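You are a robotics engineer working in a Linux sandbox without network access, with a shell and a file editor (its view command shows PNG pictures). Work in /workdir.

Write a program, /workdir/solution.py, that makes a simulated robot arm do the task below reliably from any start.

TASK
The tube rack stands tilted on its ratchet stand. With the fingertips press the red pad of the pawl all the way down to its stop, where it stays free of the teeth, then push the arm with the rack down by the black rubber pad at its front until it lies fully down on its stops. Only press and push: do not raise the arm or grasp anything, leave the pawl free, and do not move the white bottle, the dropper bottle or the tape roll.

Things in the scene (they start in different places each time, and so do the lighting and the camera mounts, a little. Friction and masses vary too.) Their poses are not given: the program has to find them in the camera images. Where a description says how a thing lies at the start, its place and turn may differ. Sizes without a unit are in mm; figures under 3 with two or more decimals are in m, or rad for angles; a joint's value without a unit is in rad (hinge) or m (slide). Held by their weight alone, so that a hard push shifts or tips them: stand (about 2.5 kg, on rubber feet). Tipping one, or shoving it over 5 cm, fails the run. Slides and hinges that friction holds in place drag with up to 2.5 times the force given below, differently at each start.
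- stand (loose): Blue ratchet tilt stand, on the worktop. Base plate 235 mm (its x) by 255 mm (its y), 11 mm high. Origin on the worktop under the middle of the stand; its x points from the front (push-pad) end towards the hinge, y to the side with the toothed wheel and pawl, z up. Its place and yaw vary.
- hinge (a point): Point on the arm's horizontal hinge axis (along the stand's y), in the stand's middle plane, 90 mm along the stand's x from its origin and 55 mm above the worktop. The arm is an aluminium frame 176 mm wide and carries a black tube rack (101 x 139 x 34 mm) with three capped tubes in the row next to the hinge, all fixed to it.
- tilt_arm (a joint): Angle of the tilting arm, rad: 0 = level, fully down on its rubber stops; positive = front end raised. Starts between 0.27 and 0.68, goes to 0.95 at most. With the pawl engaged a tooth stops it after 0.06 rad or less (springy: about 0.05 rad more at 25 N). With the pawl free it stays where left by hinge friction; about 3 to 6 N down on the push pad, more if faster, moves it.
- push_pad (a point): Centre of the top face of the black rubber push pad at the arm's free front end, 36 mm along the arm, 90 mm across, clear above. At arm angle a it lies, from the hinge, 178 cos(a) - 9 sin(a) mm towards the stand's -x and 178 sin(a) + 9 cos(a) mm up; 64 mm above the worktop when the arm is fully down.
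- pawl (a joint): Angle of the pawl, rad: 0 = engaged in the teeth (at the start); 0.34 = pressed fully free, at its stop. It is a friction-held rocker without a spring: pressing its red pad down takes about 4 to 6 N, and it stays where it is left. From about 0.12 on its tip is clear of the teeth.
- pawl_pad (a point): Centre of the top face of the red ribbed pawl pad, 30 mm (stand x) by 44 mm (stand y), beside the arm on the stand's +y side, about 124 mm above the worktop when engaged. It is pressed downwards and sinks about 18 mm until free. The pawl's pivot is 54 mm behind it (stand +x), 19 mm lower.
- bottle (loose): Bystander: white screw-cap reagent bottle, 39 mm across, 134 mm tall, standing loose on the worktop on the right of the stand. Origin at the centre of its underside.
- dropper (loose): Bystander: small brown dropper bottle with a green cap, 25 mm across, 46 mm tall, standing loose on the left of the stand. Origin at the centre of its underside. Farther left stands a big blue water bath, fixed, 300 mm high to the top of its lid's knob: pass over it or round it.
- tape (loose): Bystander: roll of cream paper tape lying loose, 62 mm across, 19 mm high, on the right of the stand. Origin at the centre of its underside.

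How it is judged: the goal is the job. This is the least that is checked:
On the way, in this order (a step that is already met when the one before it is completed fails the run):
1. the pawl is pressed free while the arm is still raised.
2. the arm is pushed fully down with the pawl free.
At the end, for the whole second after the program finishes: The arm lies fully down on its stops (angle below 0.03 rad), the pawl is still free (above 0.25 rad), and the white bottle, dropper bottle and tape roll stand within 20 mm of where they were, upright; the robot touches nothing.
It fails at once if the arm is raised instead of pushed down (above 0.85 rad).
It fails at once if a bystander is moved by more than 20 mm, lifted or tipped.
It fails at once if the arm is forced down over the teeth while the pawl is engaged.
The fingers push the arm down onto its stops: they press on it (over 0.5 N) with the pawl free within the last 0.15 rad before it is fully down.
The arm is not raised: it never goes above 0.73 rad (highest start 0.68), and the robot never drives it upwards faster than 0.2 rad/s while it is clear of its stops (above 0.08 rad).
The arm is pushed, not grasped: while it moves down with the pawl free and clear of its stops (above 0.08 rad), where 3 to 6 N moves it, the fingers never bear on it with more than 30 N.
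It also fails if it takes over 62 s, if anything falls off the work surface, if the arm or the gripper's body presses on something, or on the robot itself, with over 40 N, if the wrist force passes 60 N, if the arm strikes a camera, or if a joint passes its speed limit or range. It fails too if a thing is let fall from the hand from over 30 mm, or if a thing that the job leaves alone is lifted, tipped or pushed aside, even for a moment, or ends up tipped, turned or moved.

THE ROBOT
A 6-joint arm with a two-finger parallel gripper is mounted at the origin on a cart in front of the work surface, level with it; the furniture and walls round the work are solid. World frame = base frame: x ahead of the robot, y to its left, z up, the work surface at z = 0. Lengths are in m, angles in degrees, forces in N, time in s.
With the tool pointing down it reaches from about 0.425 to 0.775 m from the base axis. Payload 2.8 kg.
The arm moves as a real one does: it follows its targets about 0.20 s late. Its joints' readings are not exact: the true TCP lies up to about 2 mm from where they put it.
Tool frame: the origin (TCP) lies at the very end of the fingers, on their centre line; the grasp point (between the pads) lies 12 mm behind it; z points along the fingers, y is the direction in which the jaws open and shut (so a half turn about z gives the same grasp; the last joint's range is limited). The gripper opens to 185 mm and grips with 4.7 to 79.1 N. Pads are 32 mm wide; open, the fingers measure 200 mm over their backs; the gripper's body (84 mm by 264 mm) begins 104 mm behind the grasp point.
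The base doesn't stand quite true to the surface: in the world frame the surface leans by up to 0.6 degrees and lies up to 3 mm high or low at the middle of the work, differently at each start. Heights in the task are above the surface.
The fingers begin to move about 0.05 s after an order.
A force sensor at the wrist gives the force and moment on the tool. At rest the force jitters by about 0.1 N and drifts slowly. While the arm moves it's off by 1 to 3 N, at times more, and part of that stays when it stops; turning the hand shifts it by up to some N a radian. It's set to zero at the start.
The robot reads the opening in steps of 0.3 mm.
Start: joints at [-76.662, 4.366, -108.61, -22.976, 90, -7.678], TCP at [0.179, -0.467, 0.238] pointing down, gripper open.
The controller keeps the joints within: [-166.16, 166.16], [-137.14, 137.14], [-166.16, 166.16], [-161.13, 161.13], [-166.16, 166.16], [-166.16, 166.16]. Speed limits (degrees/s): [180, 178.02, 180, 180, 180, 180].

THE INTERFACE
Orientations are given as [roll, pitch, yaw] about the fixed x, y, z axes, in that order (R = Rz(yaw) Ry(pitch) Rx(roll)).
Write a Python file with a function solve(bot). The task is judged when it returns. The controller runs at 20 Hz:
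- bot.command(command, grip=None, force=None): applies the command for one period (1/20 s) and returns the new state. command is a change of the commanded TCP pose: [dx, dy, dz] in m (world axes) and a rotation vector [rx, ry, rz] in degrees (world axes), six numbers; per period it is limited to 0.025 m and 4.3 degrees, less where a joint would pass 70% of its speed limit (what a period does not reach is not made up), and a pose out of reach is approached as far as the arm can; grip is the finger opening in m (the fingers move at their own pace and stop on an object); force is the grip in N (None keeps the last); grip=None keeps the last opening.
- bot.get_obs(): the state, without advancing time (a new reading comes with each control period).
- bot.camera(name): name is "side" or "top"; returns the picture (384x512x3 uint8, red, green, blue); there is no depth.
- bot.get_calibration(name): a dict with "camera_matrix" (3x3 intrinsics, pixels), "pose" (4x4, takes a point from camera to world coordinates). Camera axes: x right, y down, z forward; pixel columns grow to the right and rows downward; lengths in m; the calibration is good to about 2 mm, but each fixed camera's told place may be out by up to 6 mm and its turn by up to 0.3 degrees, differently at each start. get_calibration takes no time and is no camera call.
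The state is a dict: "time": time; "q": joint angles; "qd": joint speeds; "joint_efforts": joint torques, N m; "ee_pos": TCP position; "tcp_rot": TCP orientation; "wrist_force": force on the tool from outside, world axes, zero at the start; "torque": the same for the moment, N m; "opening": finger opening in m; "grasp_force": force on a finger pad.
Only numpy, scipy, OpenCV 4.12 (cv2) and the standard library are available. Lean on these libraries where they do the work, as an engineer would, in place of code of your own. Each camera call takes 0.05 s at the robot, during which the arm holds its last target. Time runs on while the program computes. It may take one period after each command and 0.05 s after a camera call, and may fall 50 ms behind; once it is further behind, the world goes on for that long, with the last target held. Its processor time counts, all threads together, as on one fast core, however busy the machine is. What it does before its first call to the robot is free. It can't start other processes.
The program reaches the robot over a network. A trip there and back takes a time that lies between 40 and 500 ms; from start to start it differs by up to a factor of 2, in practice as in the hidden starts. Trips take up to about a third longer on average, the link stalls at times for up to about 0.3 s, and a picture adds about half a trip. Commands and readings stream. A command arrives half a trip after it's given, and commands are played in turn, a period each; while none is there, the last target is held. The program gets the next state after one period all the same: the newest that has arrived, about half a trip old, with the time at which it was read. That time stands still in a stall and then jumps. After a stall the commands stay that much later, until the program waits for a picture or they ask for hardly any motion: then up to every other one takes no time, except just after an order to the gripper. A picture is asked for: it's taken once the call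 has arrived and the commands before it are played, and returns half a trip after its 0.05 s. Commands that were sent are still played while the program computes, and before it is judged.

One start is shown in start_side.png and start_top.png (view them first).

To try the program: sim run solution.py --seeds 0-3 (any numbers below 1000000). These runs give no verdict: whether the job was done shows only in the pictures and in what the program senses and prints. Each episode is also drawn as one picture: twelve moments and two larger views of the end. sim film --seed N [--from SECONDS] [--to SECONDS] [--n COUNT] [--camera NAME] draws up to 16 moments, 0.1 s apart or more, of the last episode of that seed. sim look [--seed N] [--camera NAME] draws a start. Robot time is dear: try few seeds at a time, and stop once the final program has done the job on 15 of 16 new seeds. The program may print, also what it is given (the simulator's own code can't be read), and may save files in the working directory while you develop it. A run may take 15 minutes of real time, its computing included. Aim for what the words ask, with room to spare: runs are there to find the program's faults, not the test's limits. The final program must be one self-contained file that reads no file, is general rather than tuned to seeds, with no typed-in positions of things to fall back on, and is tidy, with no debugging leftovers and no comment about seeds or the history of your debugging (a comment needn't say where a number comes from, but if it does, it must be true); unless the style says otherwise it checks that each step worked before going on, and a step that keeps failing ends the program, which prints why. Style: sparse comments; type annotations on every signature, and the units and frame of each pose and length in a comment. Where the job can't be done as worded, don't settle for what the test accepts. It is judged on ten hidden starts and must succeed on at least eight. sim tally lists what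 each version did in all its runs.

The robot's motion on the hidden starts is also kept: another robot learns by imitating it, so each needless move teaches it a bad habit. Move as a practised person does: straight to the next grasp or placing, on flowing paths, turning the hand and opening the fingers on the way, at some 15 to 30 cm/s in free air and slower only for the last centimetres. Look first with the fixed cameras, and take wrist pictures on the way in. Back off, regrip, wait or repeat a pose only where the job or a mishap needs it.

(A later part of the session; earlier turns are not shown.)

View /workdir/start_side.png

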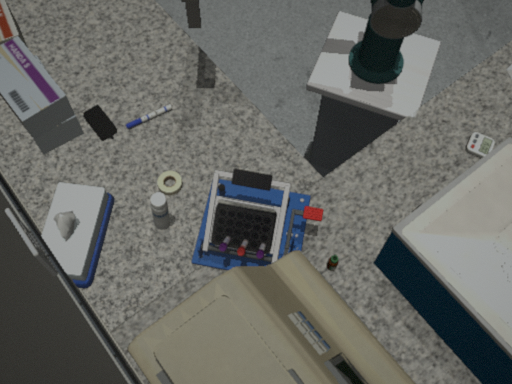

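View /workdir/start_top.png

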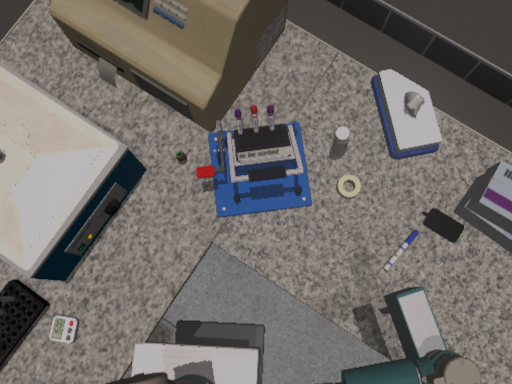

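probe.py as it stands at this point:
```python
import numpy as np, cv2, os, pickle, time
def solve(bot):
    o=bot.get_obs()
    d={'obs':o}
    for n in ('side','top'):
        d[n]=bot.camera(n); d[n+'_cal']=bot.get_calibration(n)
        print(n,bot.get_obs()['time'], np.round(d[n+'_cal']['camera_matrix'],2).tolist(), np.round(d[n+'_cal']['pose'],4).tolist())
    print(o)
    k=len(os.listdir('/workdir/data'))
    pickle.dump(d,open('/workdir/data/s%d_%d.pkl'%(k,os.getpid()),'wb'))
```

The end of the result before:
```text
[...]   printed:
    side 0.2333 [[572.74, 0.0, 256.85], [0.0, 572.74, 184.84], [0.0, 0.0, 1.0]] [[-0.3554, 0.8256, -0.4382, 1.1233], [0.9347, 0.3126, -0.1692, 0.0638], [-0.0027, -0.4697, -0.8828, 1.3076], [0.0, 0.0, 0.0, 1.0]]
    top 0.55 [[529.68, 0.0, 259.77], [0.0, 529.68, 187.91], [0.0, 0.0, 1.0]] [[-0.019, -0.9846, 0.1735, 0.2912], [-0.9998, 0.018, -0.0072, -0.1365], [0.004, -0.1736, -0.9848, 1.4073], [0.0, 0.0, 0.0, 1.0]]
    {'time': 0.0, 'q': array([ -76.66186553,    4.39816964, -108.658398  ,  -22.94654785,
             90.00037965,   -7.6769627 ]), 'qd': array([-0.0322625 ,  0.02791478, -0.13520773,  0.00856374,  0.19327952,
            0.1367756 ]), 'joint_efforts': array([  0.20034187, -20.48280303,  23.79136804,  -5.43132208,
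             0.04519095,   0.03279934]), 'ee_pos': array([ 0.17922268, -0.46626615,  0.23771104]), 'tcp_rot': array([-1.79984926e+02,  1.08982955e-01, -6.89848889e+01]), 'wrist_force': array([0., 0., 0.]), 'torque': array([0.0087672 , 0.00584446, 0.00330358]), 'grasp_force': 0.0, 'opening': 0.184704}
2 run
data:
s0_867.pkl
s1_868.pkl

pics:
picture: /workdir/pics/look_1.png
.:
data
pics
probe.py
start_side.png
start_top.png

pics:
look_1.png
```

```bash
cd /workdir; sim run probe.py --seeds 2-7 | grep -E "seed|side|top"; cat > crop.py <<'E'
import pickle,glob,cv2,numpy as np
fs=sorted(glob.glob('data/s*.pkl'),key=lambda f:int(f.split('/s')[1].split('_')[0]))
print(fs)
for n in ('top','side'):
    t=[]
    for f in fs[:8]:
        d=pickle.load(open(f,'rb'));im=d[n]
        r=(im[...,0].astype(int)-im[...,1]>90)&(im[...,0].astype(int)-im[...,2]>90)
        t.append(cv2.resize(im[...,::-1][(60 if n=='top' else 120):(260 if n=='top' else 320),150:370],None,fx=2.2,fy=2.2,interpolation=cv2.INTER_CUBIC))
    cv2.imwrite('pics/m_%s.png'%n,np.vstack([np.hstack(t[:4]),np.hstack(t[4:8])]))
E
python3 crop.py
```

View /workdir/pics/m_top.png

View /workdir/pics/m_side.png

View /workdir/pics/look_1.png

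```text
seed 2: ran (1.72 s)
    side 0.1583 [[572.74, 0.0, 256.85], [0.0, 572.74, 184.84], [0.0, 0.0, 1.0]] [[-0.3066, 0.8515, -0.4254, 1.1153], [0.9518, 0.2741, -0.1374, 0.0489], [-0.0004, -0.447, -0.8945, 1.3095], [0.0, 0.0, 0.0, 1.0]]
    top 0.375 [[529.68, 0.0, 259.77], [0.0, 529.68, 187.91], [0.0, 0.0, 1.0]] [[-0.0244, -0.979, 0.2024, 0.2633], [-0.9996, 0.0269, 0.0095, -0.1547], [-0.0147, -0.2021, -0.9793, 1.4331], [0.0, 0.0, 0.0, 1.0]]
seed 3: ran (1.94 s)
    side 0.2333 [[572.74, 0.0, 256.85], [0.0, 572.74, 184.84], [0.0, 0.0, 1.0]] [[-0.3421, 0.8475, -0.4059, 1.0815], [0.9396, 0.3115, -0.1417, 0.0518], [0.0063, -0.4298, -0.9029, 1.3081], [0.0, 0.0, 0.0, 1.0]]
    top 0.55 [[529.68, 0.0, 259.77], [0.0, 529.68, 187.91], [0.0, 0.0, 1.0]] [[-0.0122, -0.9801, 0.1983, 0.2669], [-0.9999, 0.0136, 0.0056, -0.1493], [-0.0082, -0.1982, -0.9801, 1.4241], [0.0, 0.0, 0.0, 1.0]]
seed 4: ran (1.87 s)
    side 0.2083 [[572.74, 0.0, 256.85], [0.0, 572.74, 184.84], [0.0, 0.0, 1.0]] [[-0.4069, 0.8088, -0.4246, 1.1092], [0.9133, 0.3682, -0.174, 0.0666], [0.0156, -0.4586, -0.8885, 1.3125], [0.0, 0.0, 0.0, 1.0]]
    top 0.4917 [[529.68, 0.0, 259.77], [0.0, 529.68, 187.91], [0.0, 0.0, 1.0]] [[-0.0729, -0.9768, 0.2016, 0.29], [-0.9973, 0.0722, -0.011, -0.1366], [-0.0038, -0.2018, -0.9794, 1.4064], [0.0, 0.0, 0.0, 1.0]]
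seed 5: ran (1.82 s)
    side 0.1917 [[572.74, 0.0, 256.85], [0.0, 572.74, 184.84], [0.0, 0.0, 1.0]] [[-0.2801, 0.851, -0.4441, 1.1237], [0.96, 0.2486, -0.1291, 0.0417], [0.0006, -0.4625, -0.8866, 1.2992], [0.0, 0.0, 0.0, 1.0]]
    top 0.45 [[529.68, 0.0, 259.77], [0.0, 529.68, 187.91], [0.0, 0.0, 1.0]] [[-0.0368, -0.9765, 0.2124, 0.2564], [-0.9992, 0.0385, 0.004, -0.1511], [-0.0121, -0.2121, -0.9772, 1.4311], [0.0, 0.0, 0.0, 1.0]]
seed 6: ran (1.87 s)
    side 0.2083 [[572.74, 0.0, 256.85], [0.0, 572.74, 184.84], [0.0, 0.0, 1.0]] [[-0.3055, 0.8518, -0.4255, 1.1071], [0.9522, 0.2751, -0.1329, 0.0507], [0.0039, -0.4457, -0.8951, 1.3124], [0.0, 0.0, 0.0, 1.0]]
    top 0.5 [[529.68, 0.0, 259.77], [0.0, 529.68, 187.91], [0.0, 0.0, 1.0]] [[0.0235, -0.9815, 0.1898, 0.2742], [-0.9997, -0.0226, 0.0067, -0.1601], [-0.0022, -0.1899, -0.9818, 1.4371], [0.0, 0.0, 0.0, 1.0]]
seed 7: ran (1.92 s)
    side 0.225 [[572.74, 0.0, 256.85], [0.0, 572.74, 184.84], [0.0, 0.0, 1.0]] [[-0.3399, 0.8368, -0.4291, 1.0907], [0.9403, 0.3101, -0.1402, 0.0286], [0.0157, -0.4512, -0.8923, 1.2891], [0.0, 0.0, 0.0, 1.0]]
    top 0.5333 [[529.68, 0.0, 259.77], [0.0, 529.68, 187.91], [0.0, 0.0, 1.0]] [[-0.0156, -0.9808, 0.1942, 0.2743], [-0.9997, 0.0121, -0.0191, -0.1397], [0.0164, -0.1945, -0.9808, 1.4023], [0.0, 0.0, 0.0, 1.0]]
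['data/s0_867.pkl', 'data/s1_868.pkl', 'data/s2_919.pkl', 'data/s3_916.pkl', 'data/s4_918.pkl', 'data/s5_921.pkl', 'data/s6_949.pkl', 'data/s7_952.pkl']
```

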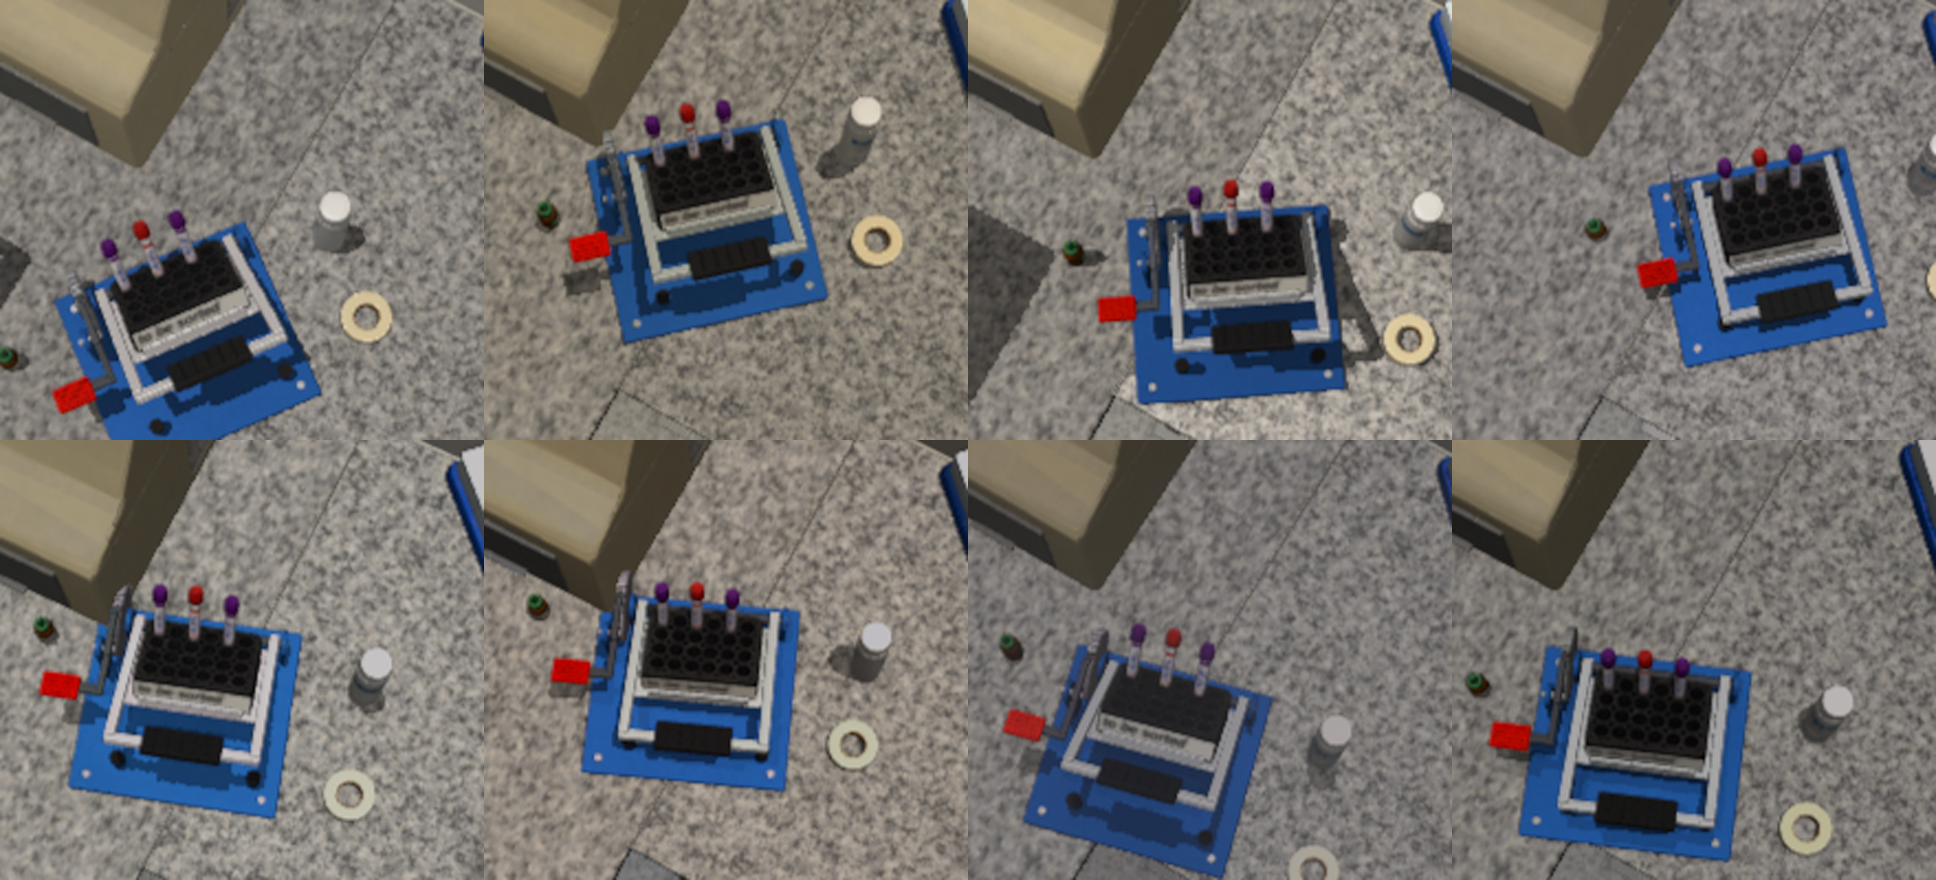

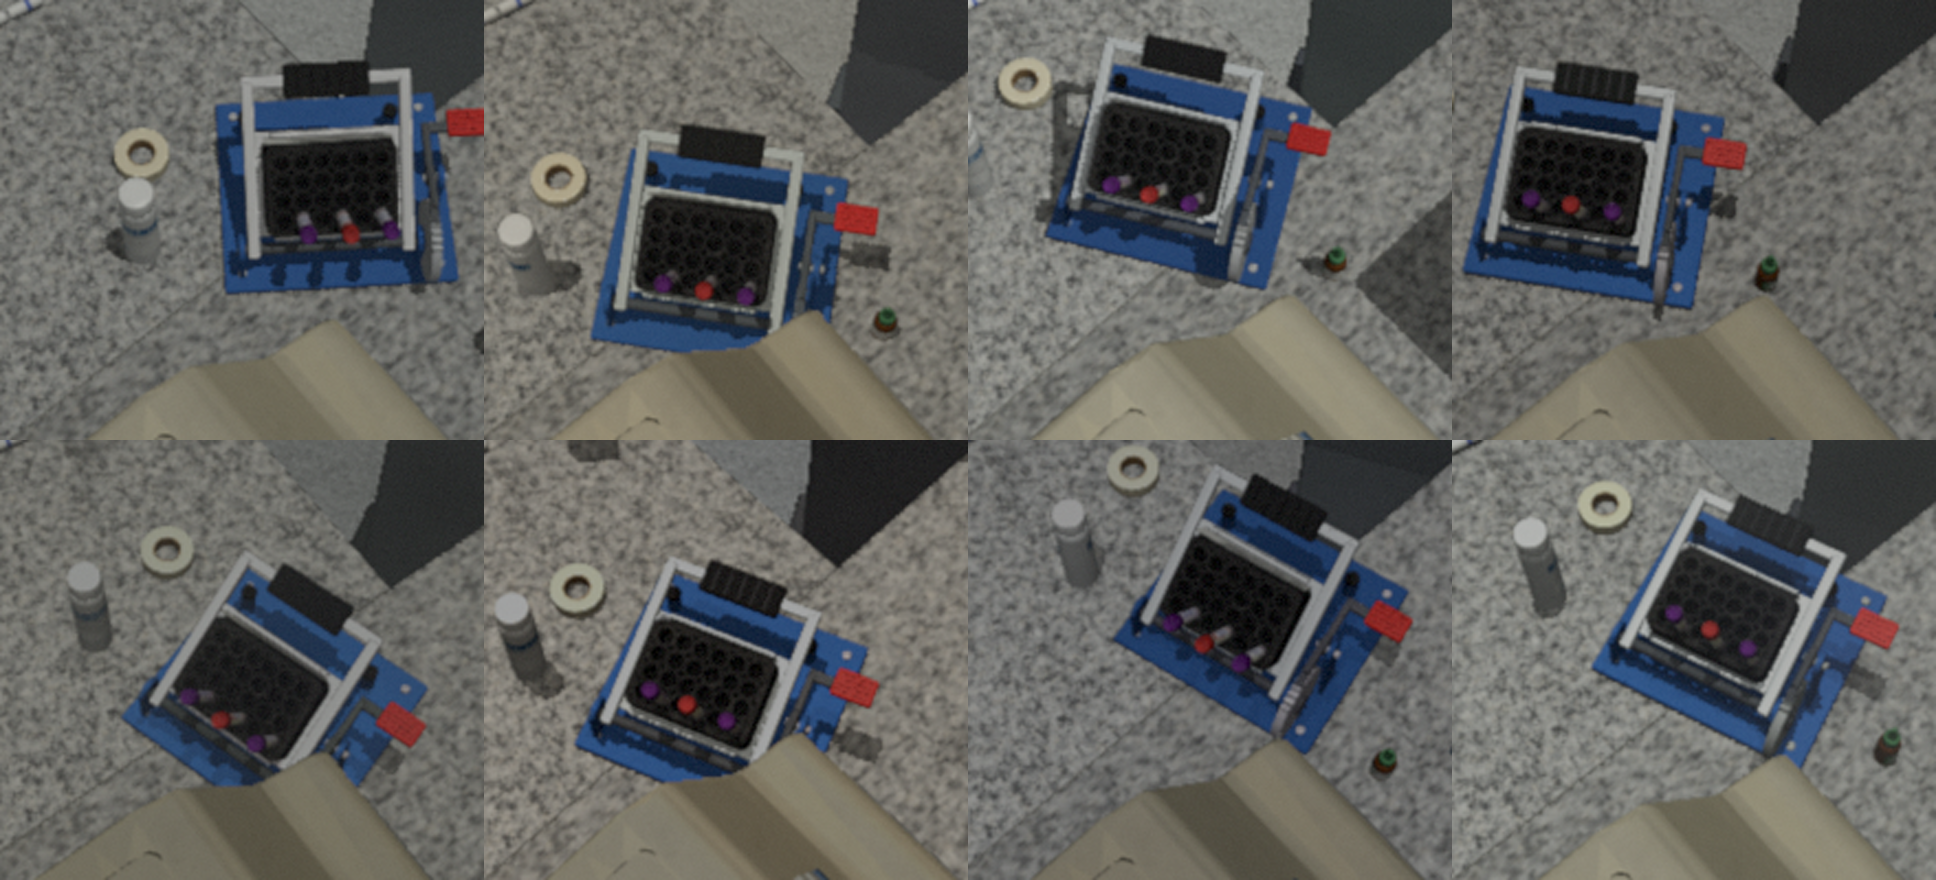

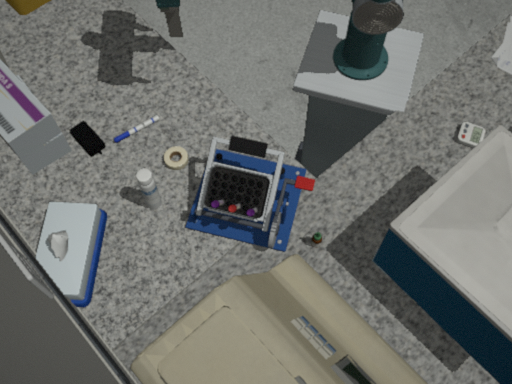

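```bash
cd /workdir; cat > geo.py <<'E'
import pickle,glob,cv2,numpy as np
fs=sorted(glob.glob('data/s*.pkl'),key=lambda f:int(f.split('/s')[1].split('_')[0]))
D=[pickle.load(open(f,'rb')) for f in fs]
def ray(c,uv):
    T=np.array(c['pose']);K=np.array(c['camera_matrix'])
    d=T[:3,:3]@np.linalg.solve(K,[uv[0],uv[1],1]);return T[:3,3],d/np.linalg.norm(d)
def tri(d,a,b):
    A=0;B=0
    rs=[ray(d['top_cal'],a),ray(d['side_cal'],b)]
    for o,v in rs:
        P=np.eye(3)-np.outer(v,v);A=A+P;B=B+P@o
    p=np.linalg.solve(A,B);o,v=rs[0]
    return p,2*np.linalg.norm(np.cross(p-o,v))
def proj(c,P):
    T=np.array(c['pose']);K=np.array(c['camera_matrix'])
    q=(P-T[:3,3])@T[:3,:3]@K.T;return q[...,:2]/q[...,2:]
def onz(c,uv,z):
    o,v=ray(c,uv);return o+v*(z-o[2])/v[2]
if __name__=='__main__':
  for d in D:
    uv=[]
    for n in('top','side'):
        im=d[n].astype(int);m=((im[...,0]>2*im[...,1])&(im[...,0]>2*im[...,2])&(im[...,0]>70)).astype(np.uint8)
        k,l,s,c=cv2.connectedComponentsWithStats(m)
        o=np.argsort(-s[1:,4])+1
        print(n,[(s[i,4],c[i].round()) for i in o[:3]],end=' ')
        uv.append(c[o[0]])
    print('\n',tri(d,*uv),onz(d['top_cal'],uv[0],.124),onz(d['side_cal'],uv[1],.124))
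  d=D[2]
  cv2.imwrite('pics/b.png',np.hstack([cv2.resize(d[n][...,::-1],None,fx=2,fy=2,interpolation=cv2.INTER_CUBIC) for n in('top','side')]))
E
python3 geo.py
```

View /workdir/pics/b.png

```text
top [(np.int32(211), array([183., 239.])), (np.int32(50), array([214., 164.])), (np.int32(10), array([ 83., 334.]))] side [(np.int32(217), array([362., 175.])), (np.int32(53), array([309., 226.])), (np.int32(22), array([ 1., 49.]))] 
 (array([0.42259346, 0.05814125, 0.13153919]), np.float64(0.004360069538034301)) [0.42383627 0.05710178 0.124     ] [0.41763883 0.06032465 0.124     ]
top [(np.int32(200), array([198., 172.])), (np.int32(47), array([242., 111.])), (np.int32(11), array([ 76., 327.]))] side [(np.int32(235), array([319., 219.])), (np.int32(116), array([ 4., 42.])), (np.int32(53), array([249., 252.]))] 
 (array([0.56379706, 0.00349486, 0.11615644]), np.float64(0.009282763374965796)) [0.56110237 0.00714795 0.124     ] [ 5.68702013e-01 -5.64445653e-04  1.24000000e-01]
top [(np.int32(195), array([217., 200.])), (np.int32(44), array([269., 146.])), (np.int32(9), array([ 85., 329.]))] side [(np.int32(210), array([304., 183.])), (np.int32(50), array([232., 208.])), (np.int32(1), array([463., 136.]))] 
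 (array([ 0.50790176, -0.03194274,  0.11224489]), np.float64(0.002658248011111572)) [ 0.50600623 -0.03432381  0.124     ] [ 0.51353969 -0.02987154  0.124     ]
top [(np.int32(196), array([243., 184.])), (np.int32(42), array([290., 131.])), (np.int32(8), array([ 86., 328.]))] side [(np.int32(225), array([273., 190.])), (np.int32(51), array([203., 212.])), (np.int32(4), array([466., 142.]))] 
 (array([ 0.54303607, -0.09741567,  0.11344541]), np.float64(0.0032148187756793475)) [ 0.5411956 -0.0993813  0.124    ] [ 0.5474244  -0.09454753  0.124     ]
top [(np.int32(194), array([177., 171.])), (np.int32(47), array([239., 130.])), (np.int32(8), array([ 84., 352.]))] side [(np.int32(236), array([332., 249.])), (np.int32(129), array([14., 25.])), (np.int32(46), array([250., 247.]))] 
 (array([0.61437993, 0.05120421, 0.11577607]), np.float64(0.003428839535146471)) [0.6119483  0.05167839 0.124     ] [0.61823882 0.04966337 0.124     ]
top [(np.int32(185), array([189., 165.])), (np.int32(38), array([246., 128.])), (np.int32(10), array([ 85., 336.]))] side [(np.int32(239), array([318., 232.])), (np.int32(51), array([242., 240.])), (np.int32(4), array([456., 132.]))] 
 (array([0.60940881, 0.03355865, 0.12050285]), np.float64(0.00037716919681420416)) [0.6085011  0.03288014 0.124     ] [0.61088953 0.03376611 0.124     ]
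top [(np.int32(192), array([175., 189.])), (np.int32(40), array([243., 150.])), (np.int32(9), array([ 77., 319.]))] side [(np.int32(232), array([340., 202.])), (np.int32(49), array([257., 212.])), (np.int32(2), array([460., 137.]))] 
 (array([0.52107835, 0.06702657, 0.11321969]), np.float64(0.005919721684818016)) [0.51964449 0.06227496 0.124     ] [0.52552661 0.0697247  0.124     ]
top [(np.int32(213), array([176., 194.])), (np.int32(36), array([237., 159.])), (np.int32(10), array([ 69., 330.]))] side [(np.int32(224), array([341., 205.])), (np.int32(48), array([267., 206.])), (np.int32(2), array([474., 148.]))] 
 (array([0.51403498, 0.0407967 , 0.12600642]), np.float64(0.0009085282499570828)) [0.51448773 0.04062926 0.124     ] [0.5129324 0.0412629 0.124    ]
```

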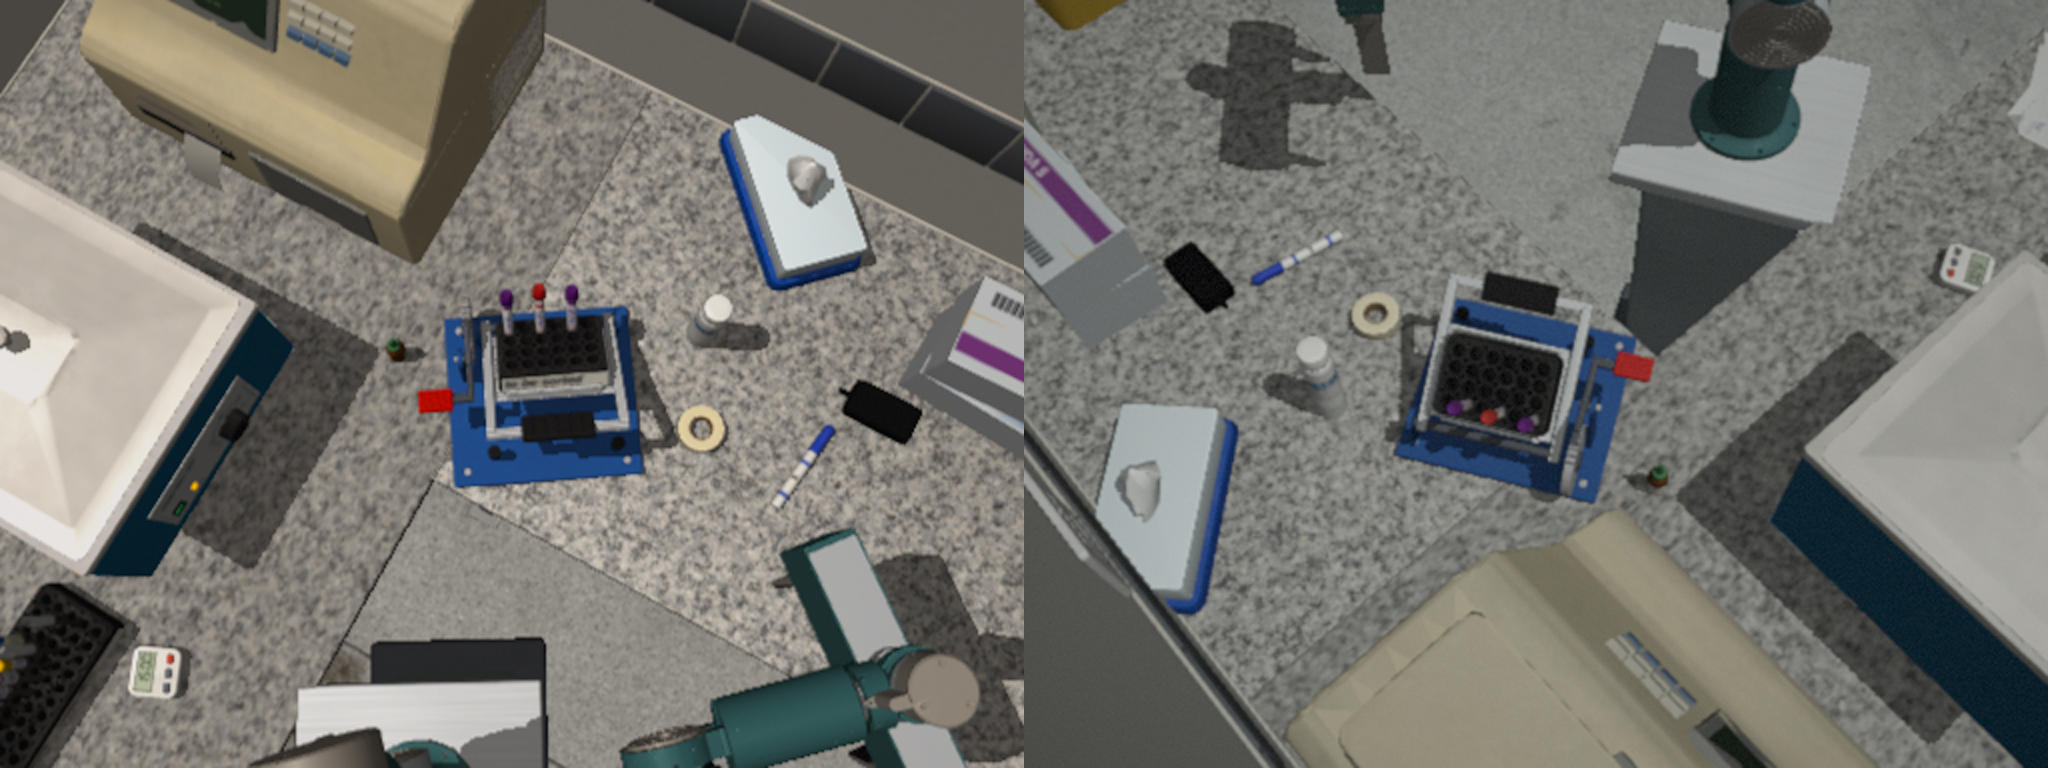

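```bash
cd /workdir; cat > g2.py <<'E'
from geo import *
d=D[2]
h=lambda u,v:(u/2-.25,v/2-.25)
s=lambda u,v:((u-1024)/2-.25,v/2-.25)
print('bath top corner',tri(d,h(256,302),s(1807,455)))
print('bath bottom corner',tri(d,h(293,347),s(1772,521)))
print('bath other top',onz(d['top_cal'],h(85,572),.22))
print('instr corner',tri(d,h(402,212),s(1610,510)),onz(d['top_cal'],h(415,262),0))
for uv in [(444,320),(628,307),(643,472),(455,487)]: print(onz(d['top_cal'],h(*uv),.011))
print('push',tri(d,h(558,426),s(1521,292)))
print('cap',tri(d,h(539,292),s(1489,417)))
print('bottle',tri(d,h(717,307),s(1312,351)))
cv2.imwrite('pics/b.png',np.vstack([np.hstack([cv2.resize(D[i]['top'][y:y+140,x:x+150,::-1],None,fx=6,fy=6,interpolation=cv2.INTER_CUBIC),cv2.resize(D[i]['side'][y2:y2+140,x2:x2+150,::-1],None,fx=6,fy=6,interpolation=cv2.INTER_CUBIC)]) for i,x,y,x2,y2 in[(2,195,125,180,125),(6,155,130,205,125)]]))
E
python3 g2.py
```

View /workdir/pics/b.png

```text
bath top corner (array([0.61013759, 0.16984338, 0.22872494]), np.float64(0.00579371037027992))
bath bottom corner (array([0.60579826, 0.17300588, 0.01574027]), np.float64(0.004167409660128492))
bath other top [0.30124234 0.35540088 0.22      ]
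instr corner (array([ 0.72263283, -0.00332083,  0.21488758]), np.float64(0.002382865396879134)) [0.72874282 0.00372904 0.        ]
[ 0.63992418 -0.03741051  0.011     ]
[ 0.65132127 -0.2930936   0.011     ]
[ 0.42150935 -0.30288948  0.011     ]
[ 0.40790988 -0.04990637  0.011     ]
push (array([ 0.46639452, -0.1848726 ,  0.13787696]), np.float64(0.005500969535326675))
cap (array([ 0.63578793, -0.16620312,  0.14861422]), np.float64(0.0053124040259327565))
bottle (array([ 0.61352572, -0.39084809,  0.13470169]), np.float64(0.0052973919643873775))
```

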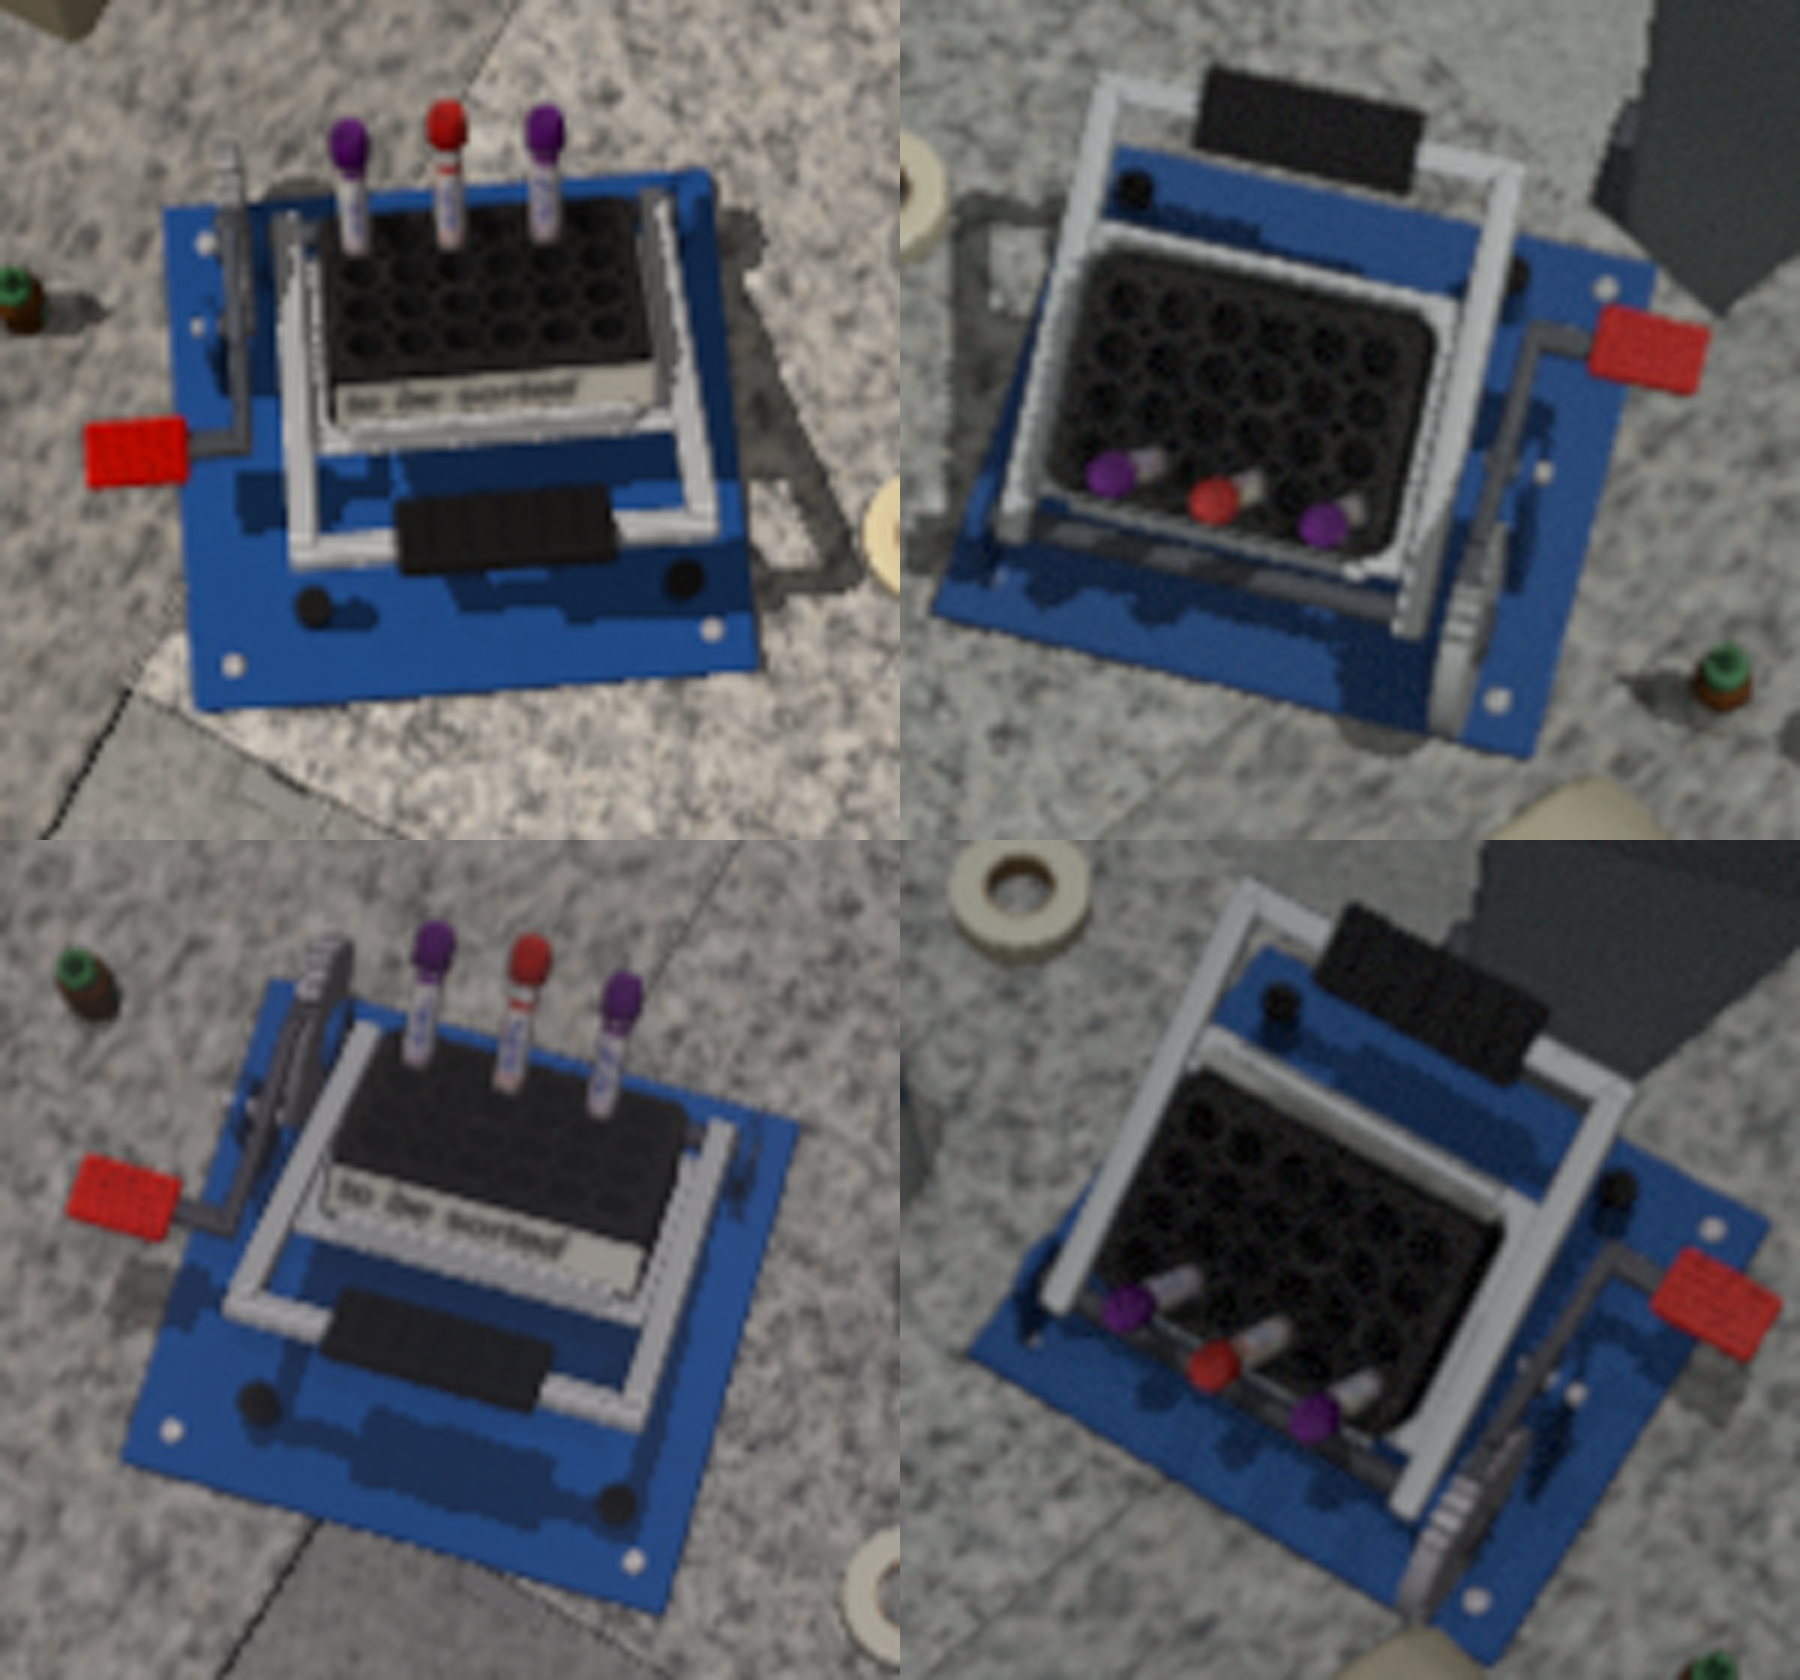

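```bash
cd /workdir; cat > g3.py <<'E'
from geo import *
def ortho(d,n,z,x0,x1,y0,y1,res):
    xs=np.arange(x1,x0,-res);ys=np.arange(y1,y0,-res)
    X,Y=np.meshgrid(xs,ys,indexing='ij')
    uv=proj(d[n+'_cal'],np.stack([X,Y,0*X+z],-1)).astype(np.float32)
    return cv2.remap(d[n],uv[...,0],uv[...,1],cv2.INTER_LINEAR)
if __name__=='__main__':
  rows=[]
  for z in (0.0,.22):
    r=[]
    for n in('top','side'):
        im=np.mean([ortho(d,n,z,.2,1.0,-.4,.5,.001) for d in D],0).astype(np.uint8)[...,::-1].copy()
        for k in range(0,900,100): im[k:k+1,::4]=255; im[::4,k:k+1]=255
        r.append(im)
    rows.append(np.hstack(r))
  cv2.imwrite('pics/b.png',np.vstack(rows))
E
python3 g3.py
```

View /workdir/pics/b.png

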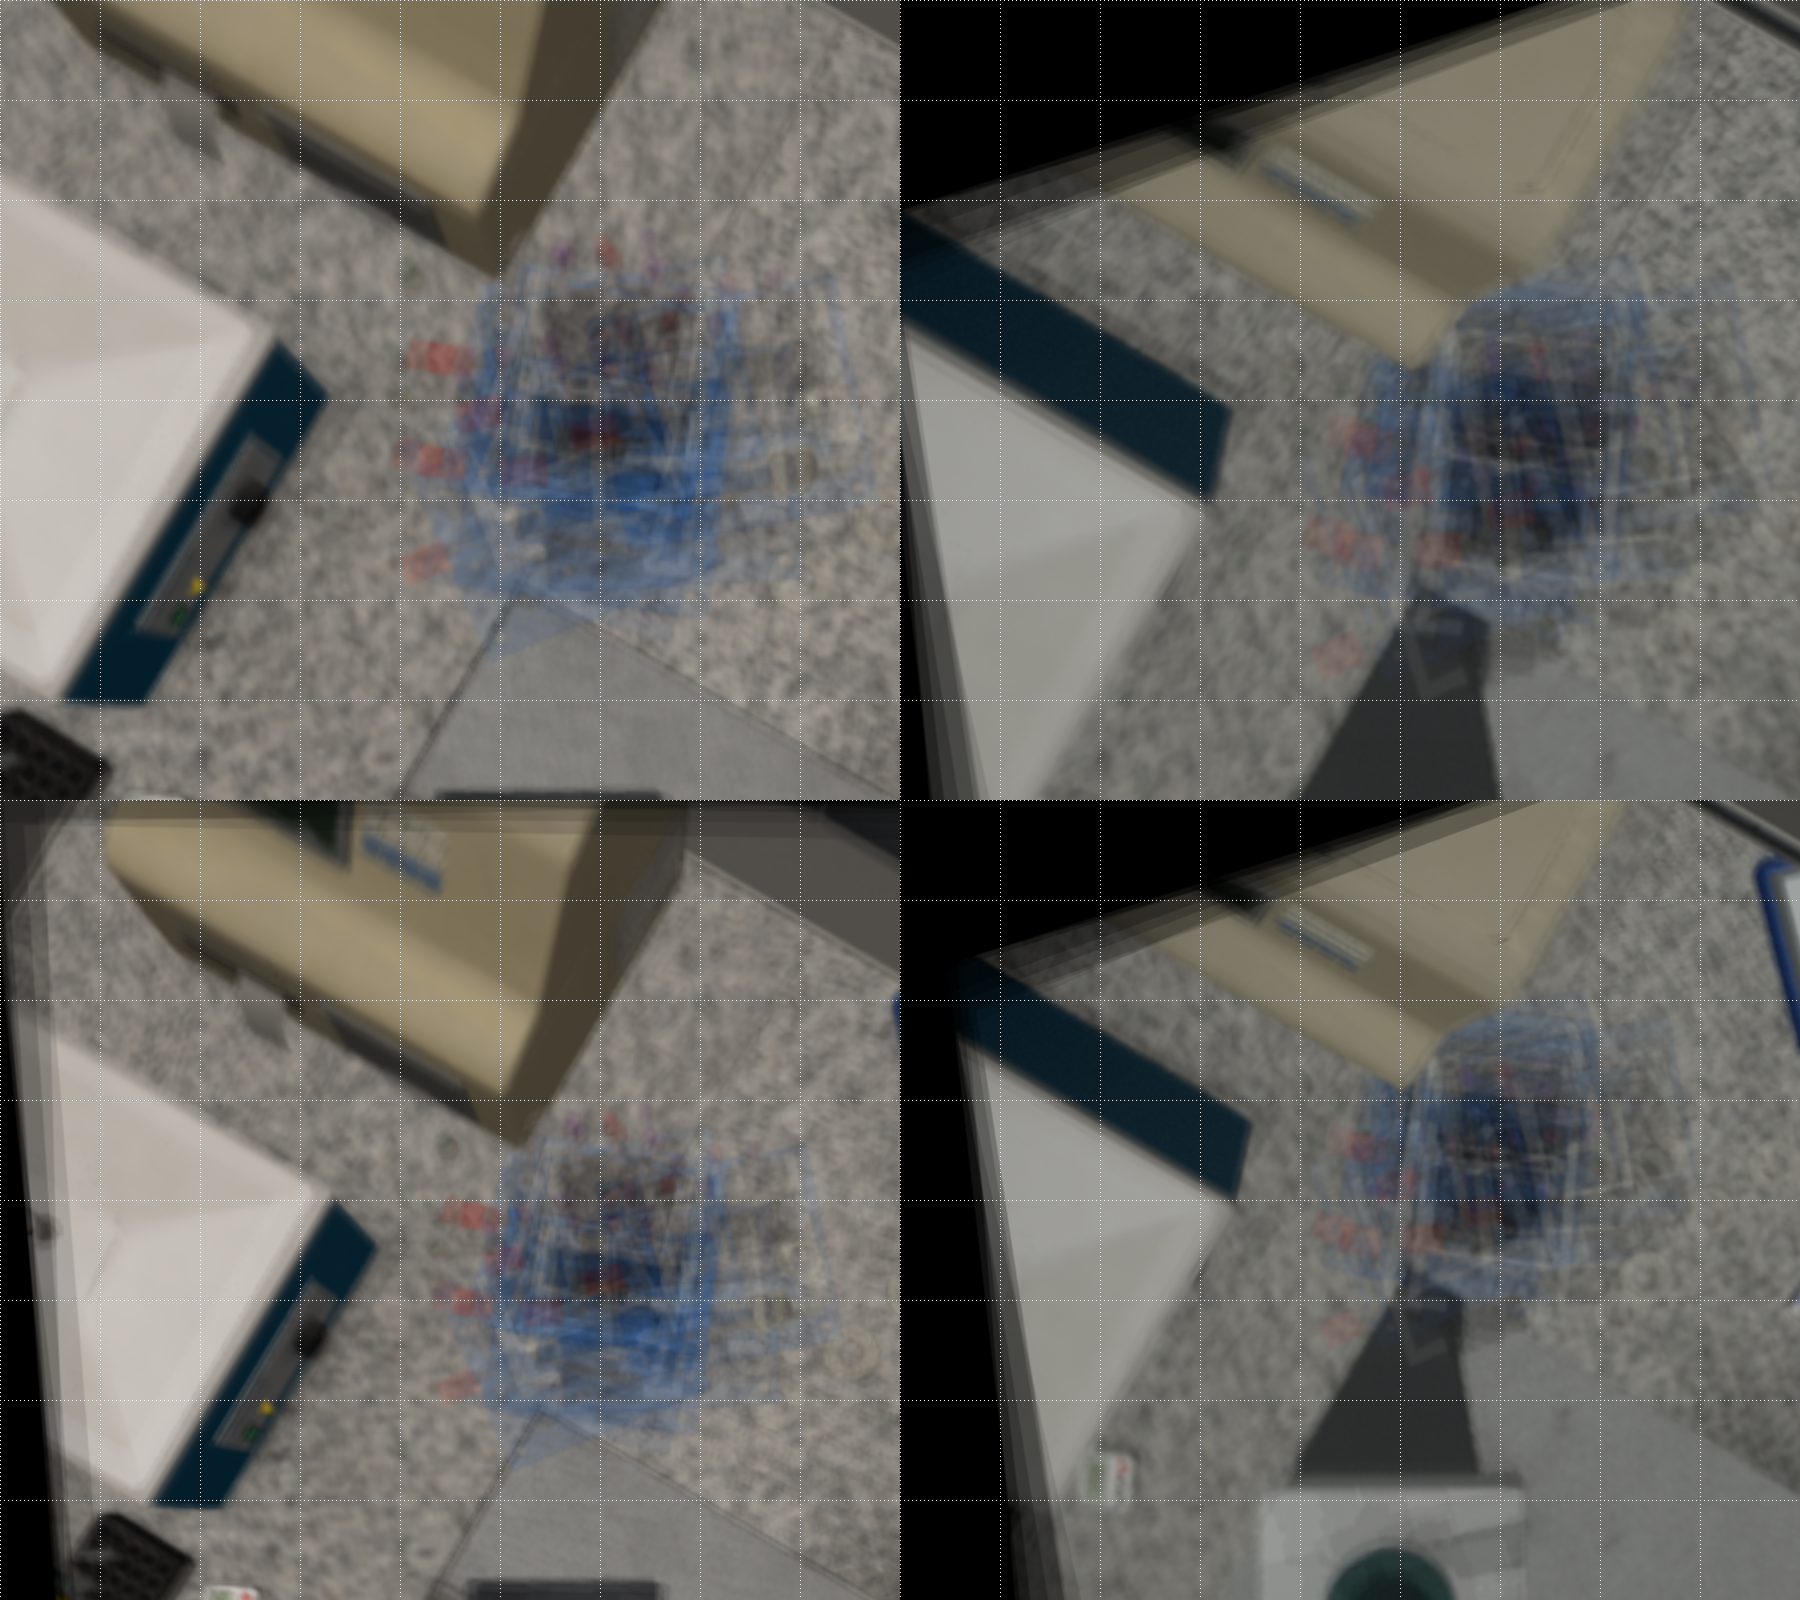

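```bash
cd /workdir; cat > g4.py <<'E'
from geo import *
from g3 import ortho
from scipy.optimize import minimize
from scipy.ndimage import map_coordinates
def samp(im,c,P):
    uv=proj(c,P);return map_coordinates(im,[uv[:,1],uv[:,0]],order=1,mode='nearest')
def W(p,P):
    c,s=np.cos(p[2]),np.sin(p[2]);return P@np.array([[c,s,0],[-s,c,0],[0,0,1]])+[p[0],p[1],0]
def rect(hx,hy,z):
    t=np.linspace(-.95,.95,30);o=np.ones(30)
    return np.c_[np.r_[t*.1175,t*.1175,o*hx,-o*hx],np.r_[o*hy,-o*hy,t*.1275,t*.1275],np.full(120,z)]
I=rect(.1175-.003,.1275-.003,.008);O=rect(.1175+.003,.1275+.003,.008)
out=[]
for d in D:
  row=[]
  for n in('top','side'):
    im=d[n].astype(np.float32);c=d[n+'_cal']
    m=((im[...,0]>2*im[...,1])&(im[...,0]>2*im[...,2])&(im[...,0]>70)).astype(np.uint8)
    k,l,s,ce=cv2.connectedComponentsWithStats(m);pad=onz(c,ce[np.argmax(s[1:,4])+1],.124)
    blue=np.clip(((im[...,2]-im[...,0])/(im[...,2]+im[...,0]+10)-.1)/.25,0,1)
    f=lambda p:-(samp(blue,c,W(p,I))-samp(blue,c,W(p,O))).mean()
    best=min(([*(pad[:2]-W([0,0,y],np.array([[dx,dy,0]]))[0,:2]),y] for y in np.arange(-.6,.6,.03) for dx in np.arange(-.04,.02,.005) for dy in np.arange(.11,.16,.005)),key=f)
    r=minimize(f,best,method='Nelder-Mead',options=dict(initial_simplex=np.array(best)+np.r_[np.zeros((1,3)),np.diag([.003,.003,.02])]))
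    p=r.x;loc=W([0,0,-p[2]],(pad-[p[0],p[1],0])[None])[0]
    print(n,p.round(4),np.degrees(p[2]).round(1),round(r.fun,2),loc.round(4))
    X,Y=np.meshgrid(np.arange(.16,-.16,-.001),np.arange(.18,-.16,-.001),indexing='ij')
    uv=proj(c,W(p,np.stack([X,Y,0*X+.124],-1))).astype(np.float32)
    o=cv2.remap(d[n],uv[...,0],uv[...,1],cv2.INTER_CUBIC)[...,::-1].copy();o[160,::3]=255;o[::3,180]=255
    row.append(o)
  out.append(np.vstack(row))
cv2.imwrite('pics/b.png',np.vstack([np.hstack(out[:4]),np.hstack(out[4:8])]))
E
python3 g4.py
```

View /workdir/pics/b.png

```text
top [ 0.4949 -0.0613  0.4028] 23.1 -0.9 [-0.019   0.1367  0.124 ]
side [ 0.4855 -0.0575  0.4149] 23.8 -0.9 [-0.0146  0.1352  0.124 ]
top [ 0.6046 -0.1226  0.2027] 11.6 -0.87 [-0.0165  0.1359  0.124 ]
side [ 0.6103 -0.1312  0.2059] 11.8 -0.69 [-0.014   0.1364  0.124 ]
top [ 0.5309 -0.1698  0.0476] 2.7 -0.89 [-0.0184  0.1365  0.124 ]
side [ 0.5372 -0.1646  0.0602] 3.4 -0.7 [-0.0155  0.1359  0.124 ]
top [ 0.5865 -0.2313  0.1893] 10.8 -0.89 [-0.0197  0.138   0.124 ]
side [ 0.5894 -0.2268  0.1866] 10.7 -0.85 [-0.0167  0.1378  0.124 ]
top [ 0.5983 -0.0853 -0.2261] -13.0 -0.86 [-0.0174  0.1365  0.124 ]
side [ 0.6031 -0.0885 -0.2144] -12.3 -0.47 [-0.0146  0.1382  0.124 ]
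top [ 0.6087 -0.1037 -0.1343] -7.7 -0.84 [-0.0185  0.1353  0.124 ]
side [ 0.6108 -0.1031 -0.1205] -6.9 -0.5 [-0.0164  0.1358  0.124 ]
top [ 0.5022 -0.0751 -0.2536] -14.5 -0.9 [-0.0176  0.1374  0.124 ]
side [ 0.505  -0.0679 -0.253 ] -14.5 -0.7 [-0.0146  0.1384  0.124 ]
top [ 0.5143 -0.0961 -0.1365] -7.8 -0.9 [-0.0185  0.1355  0.124 ]
side [ 0.5105 -0.0966 -0.1299] -7.4 -0.78 [-0.0155  0.1371  0.124 ]
```

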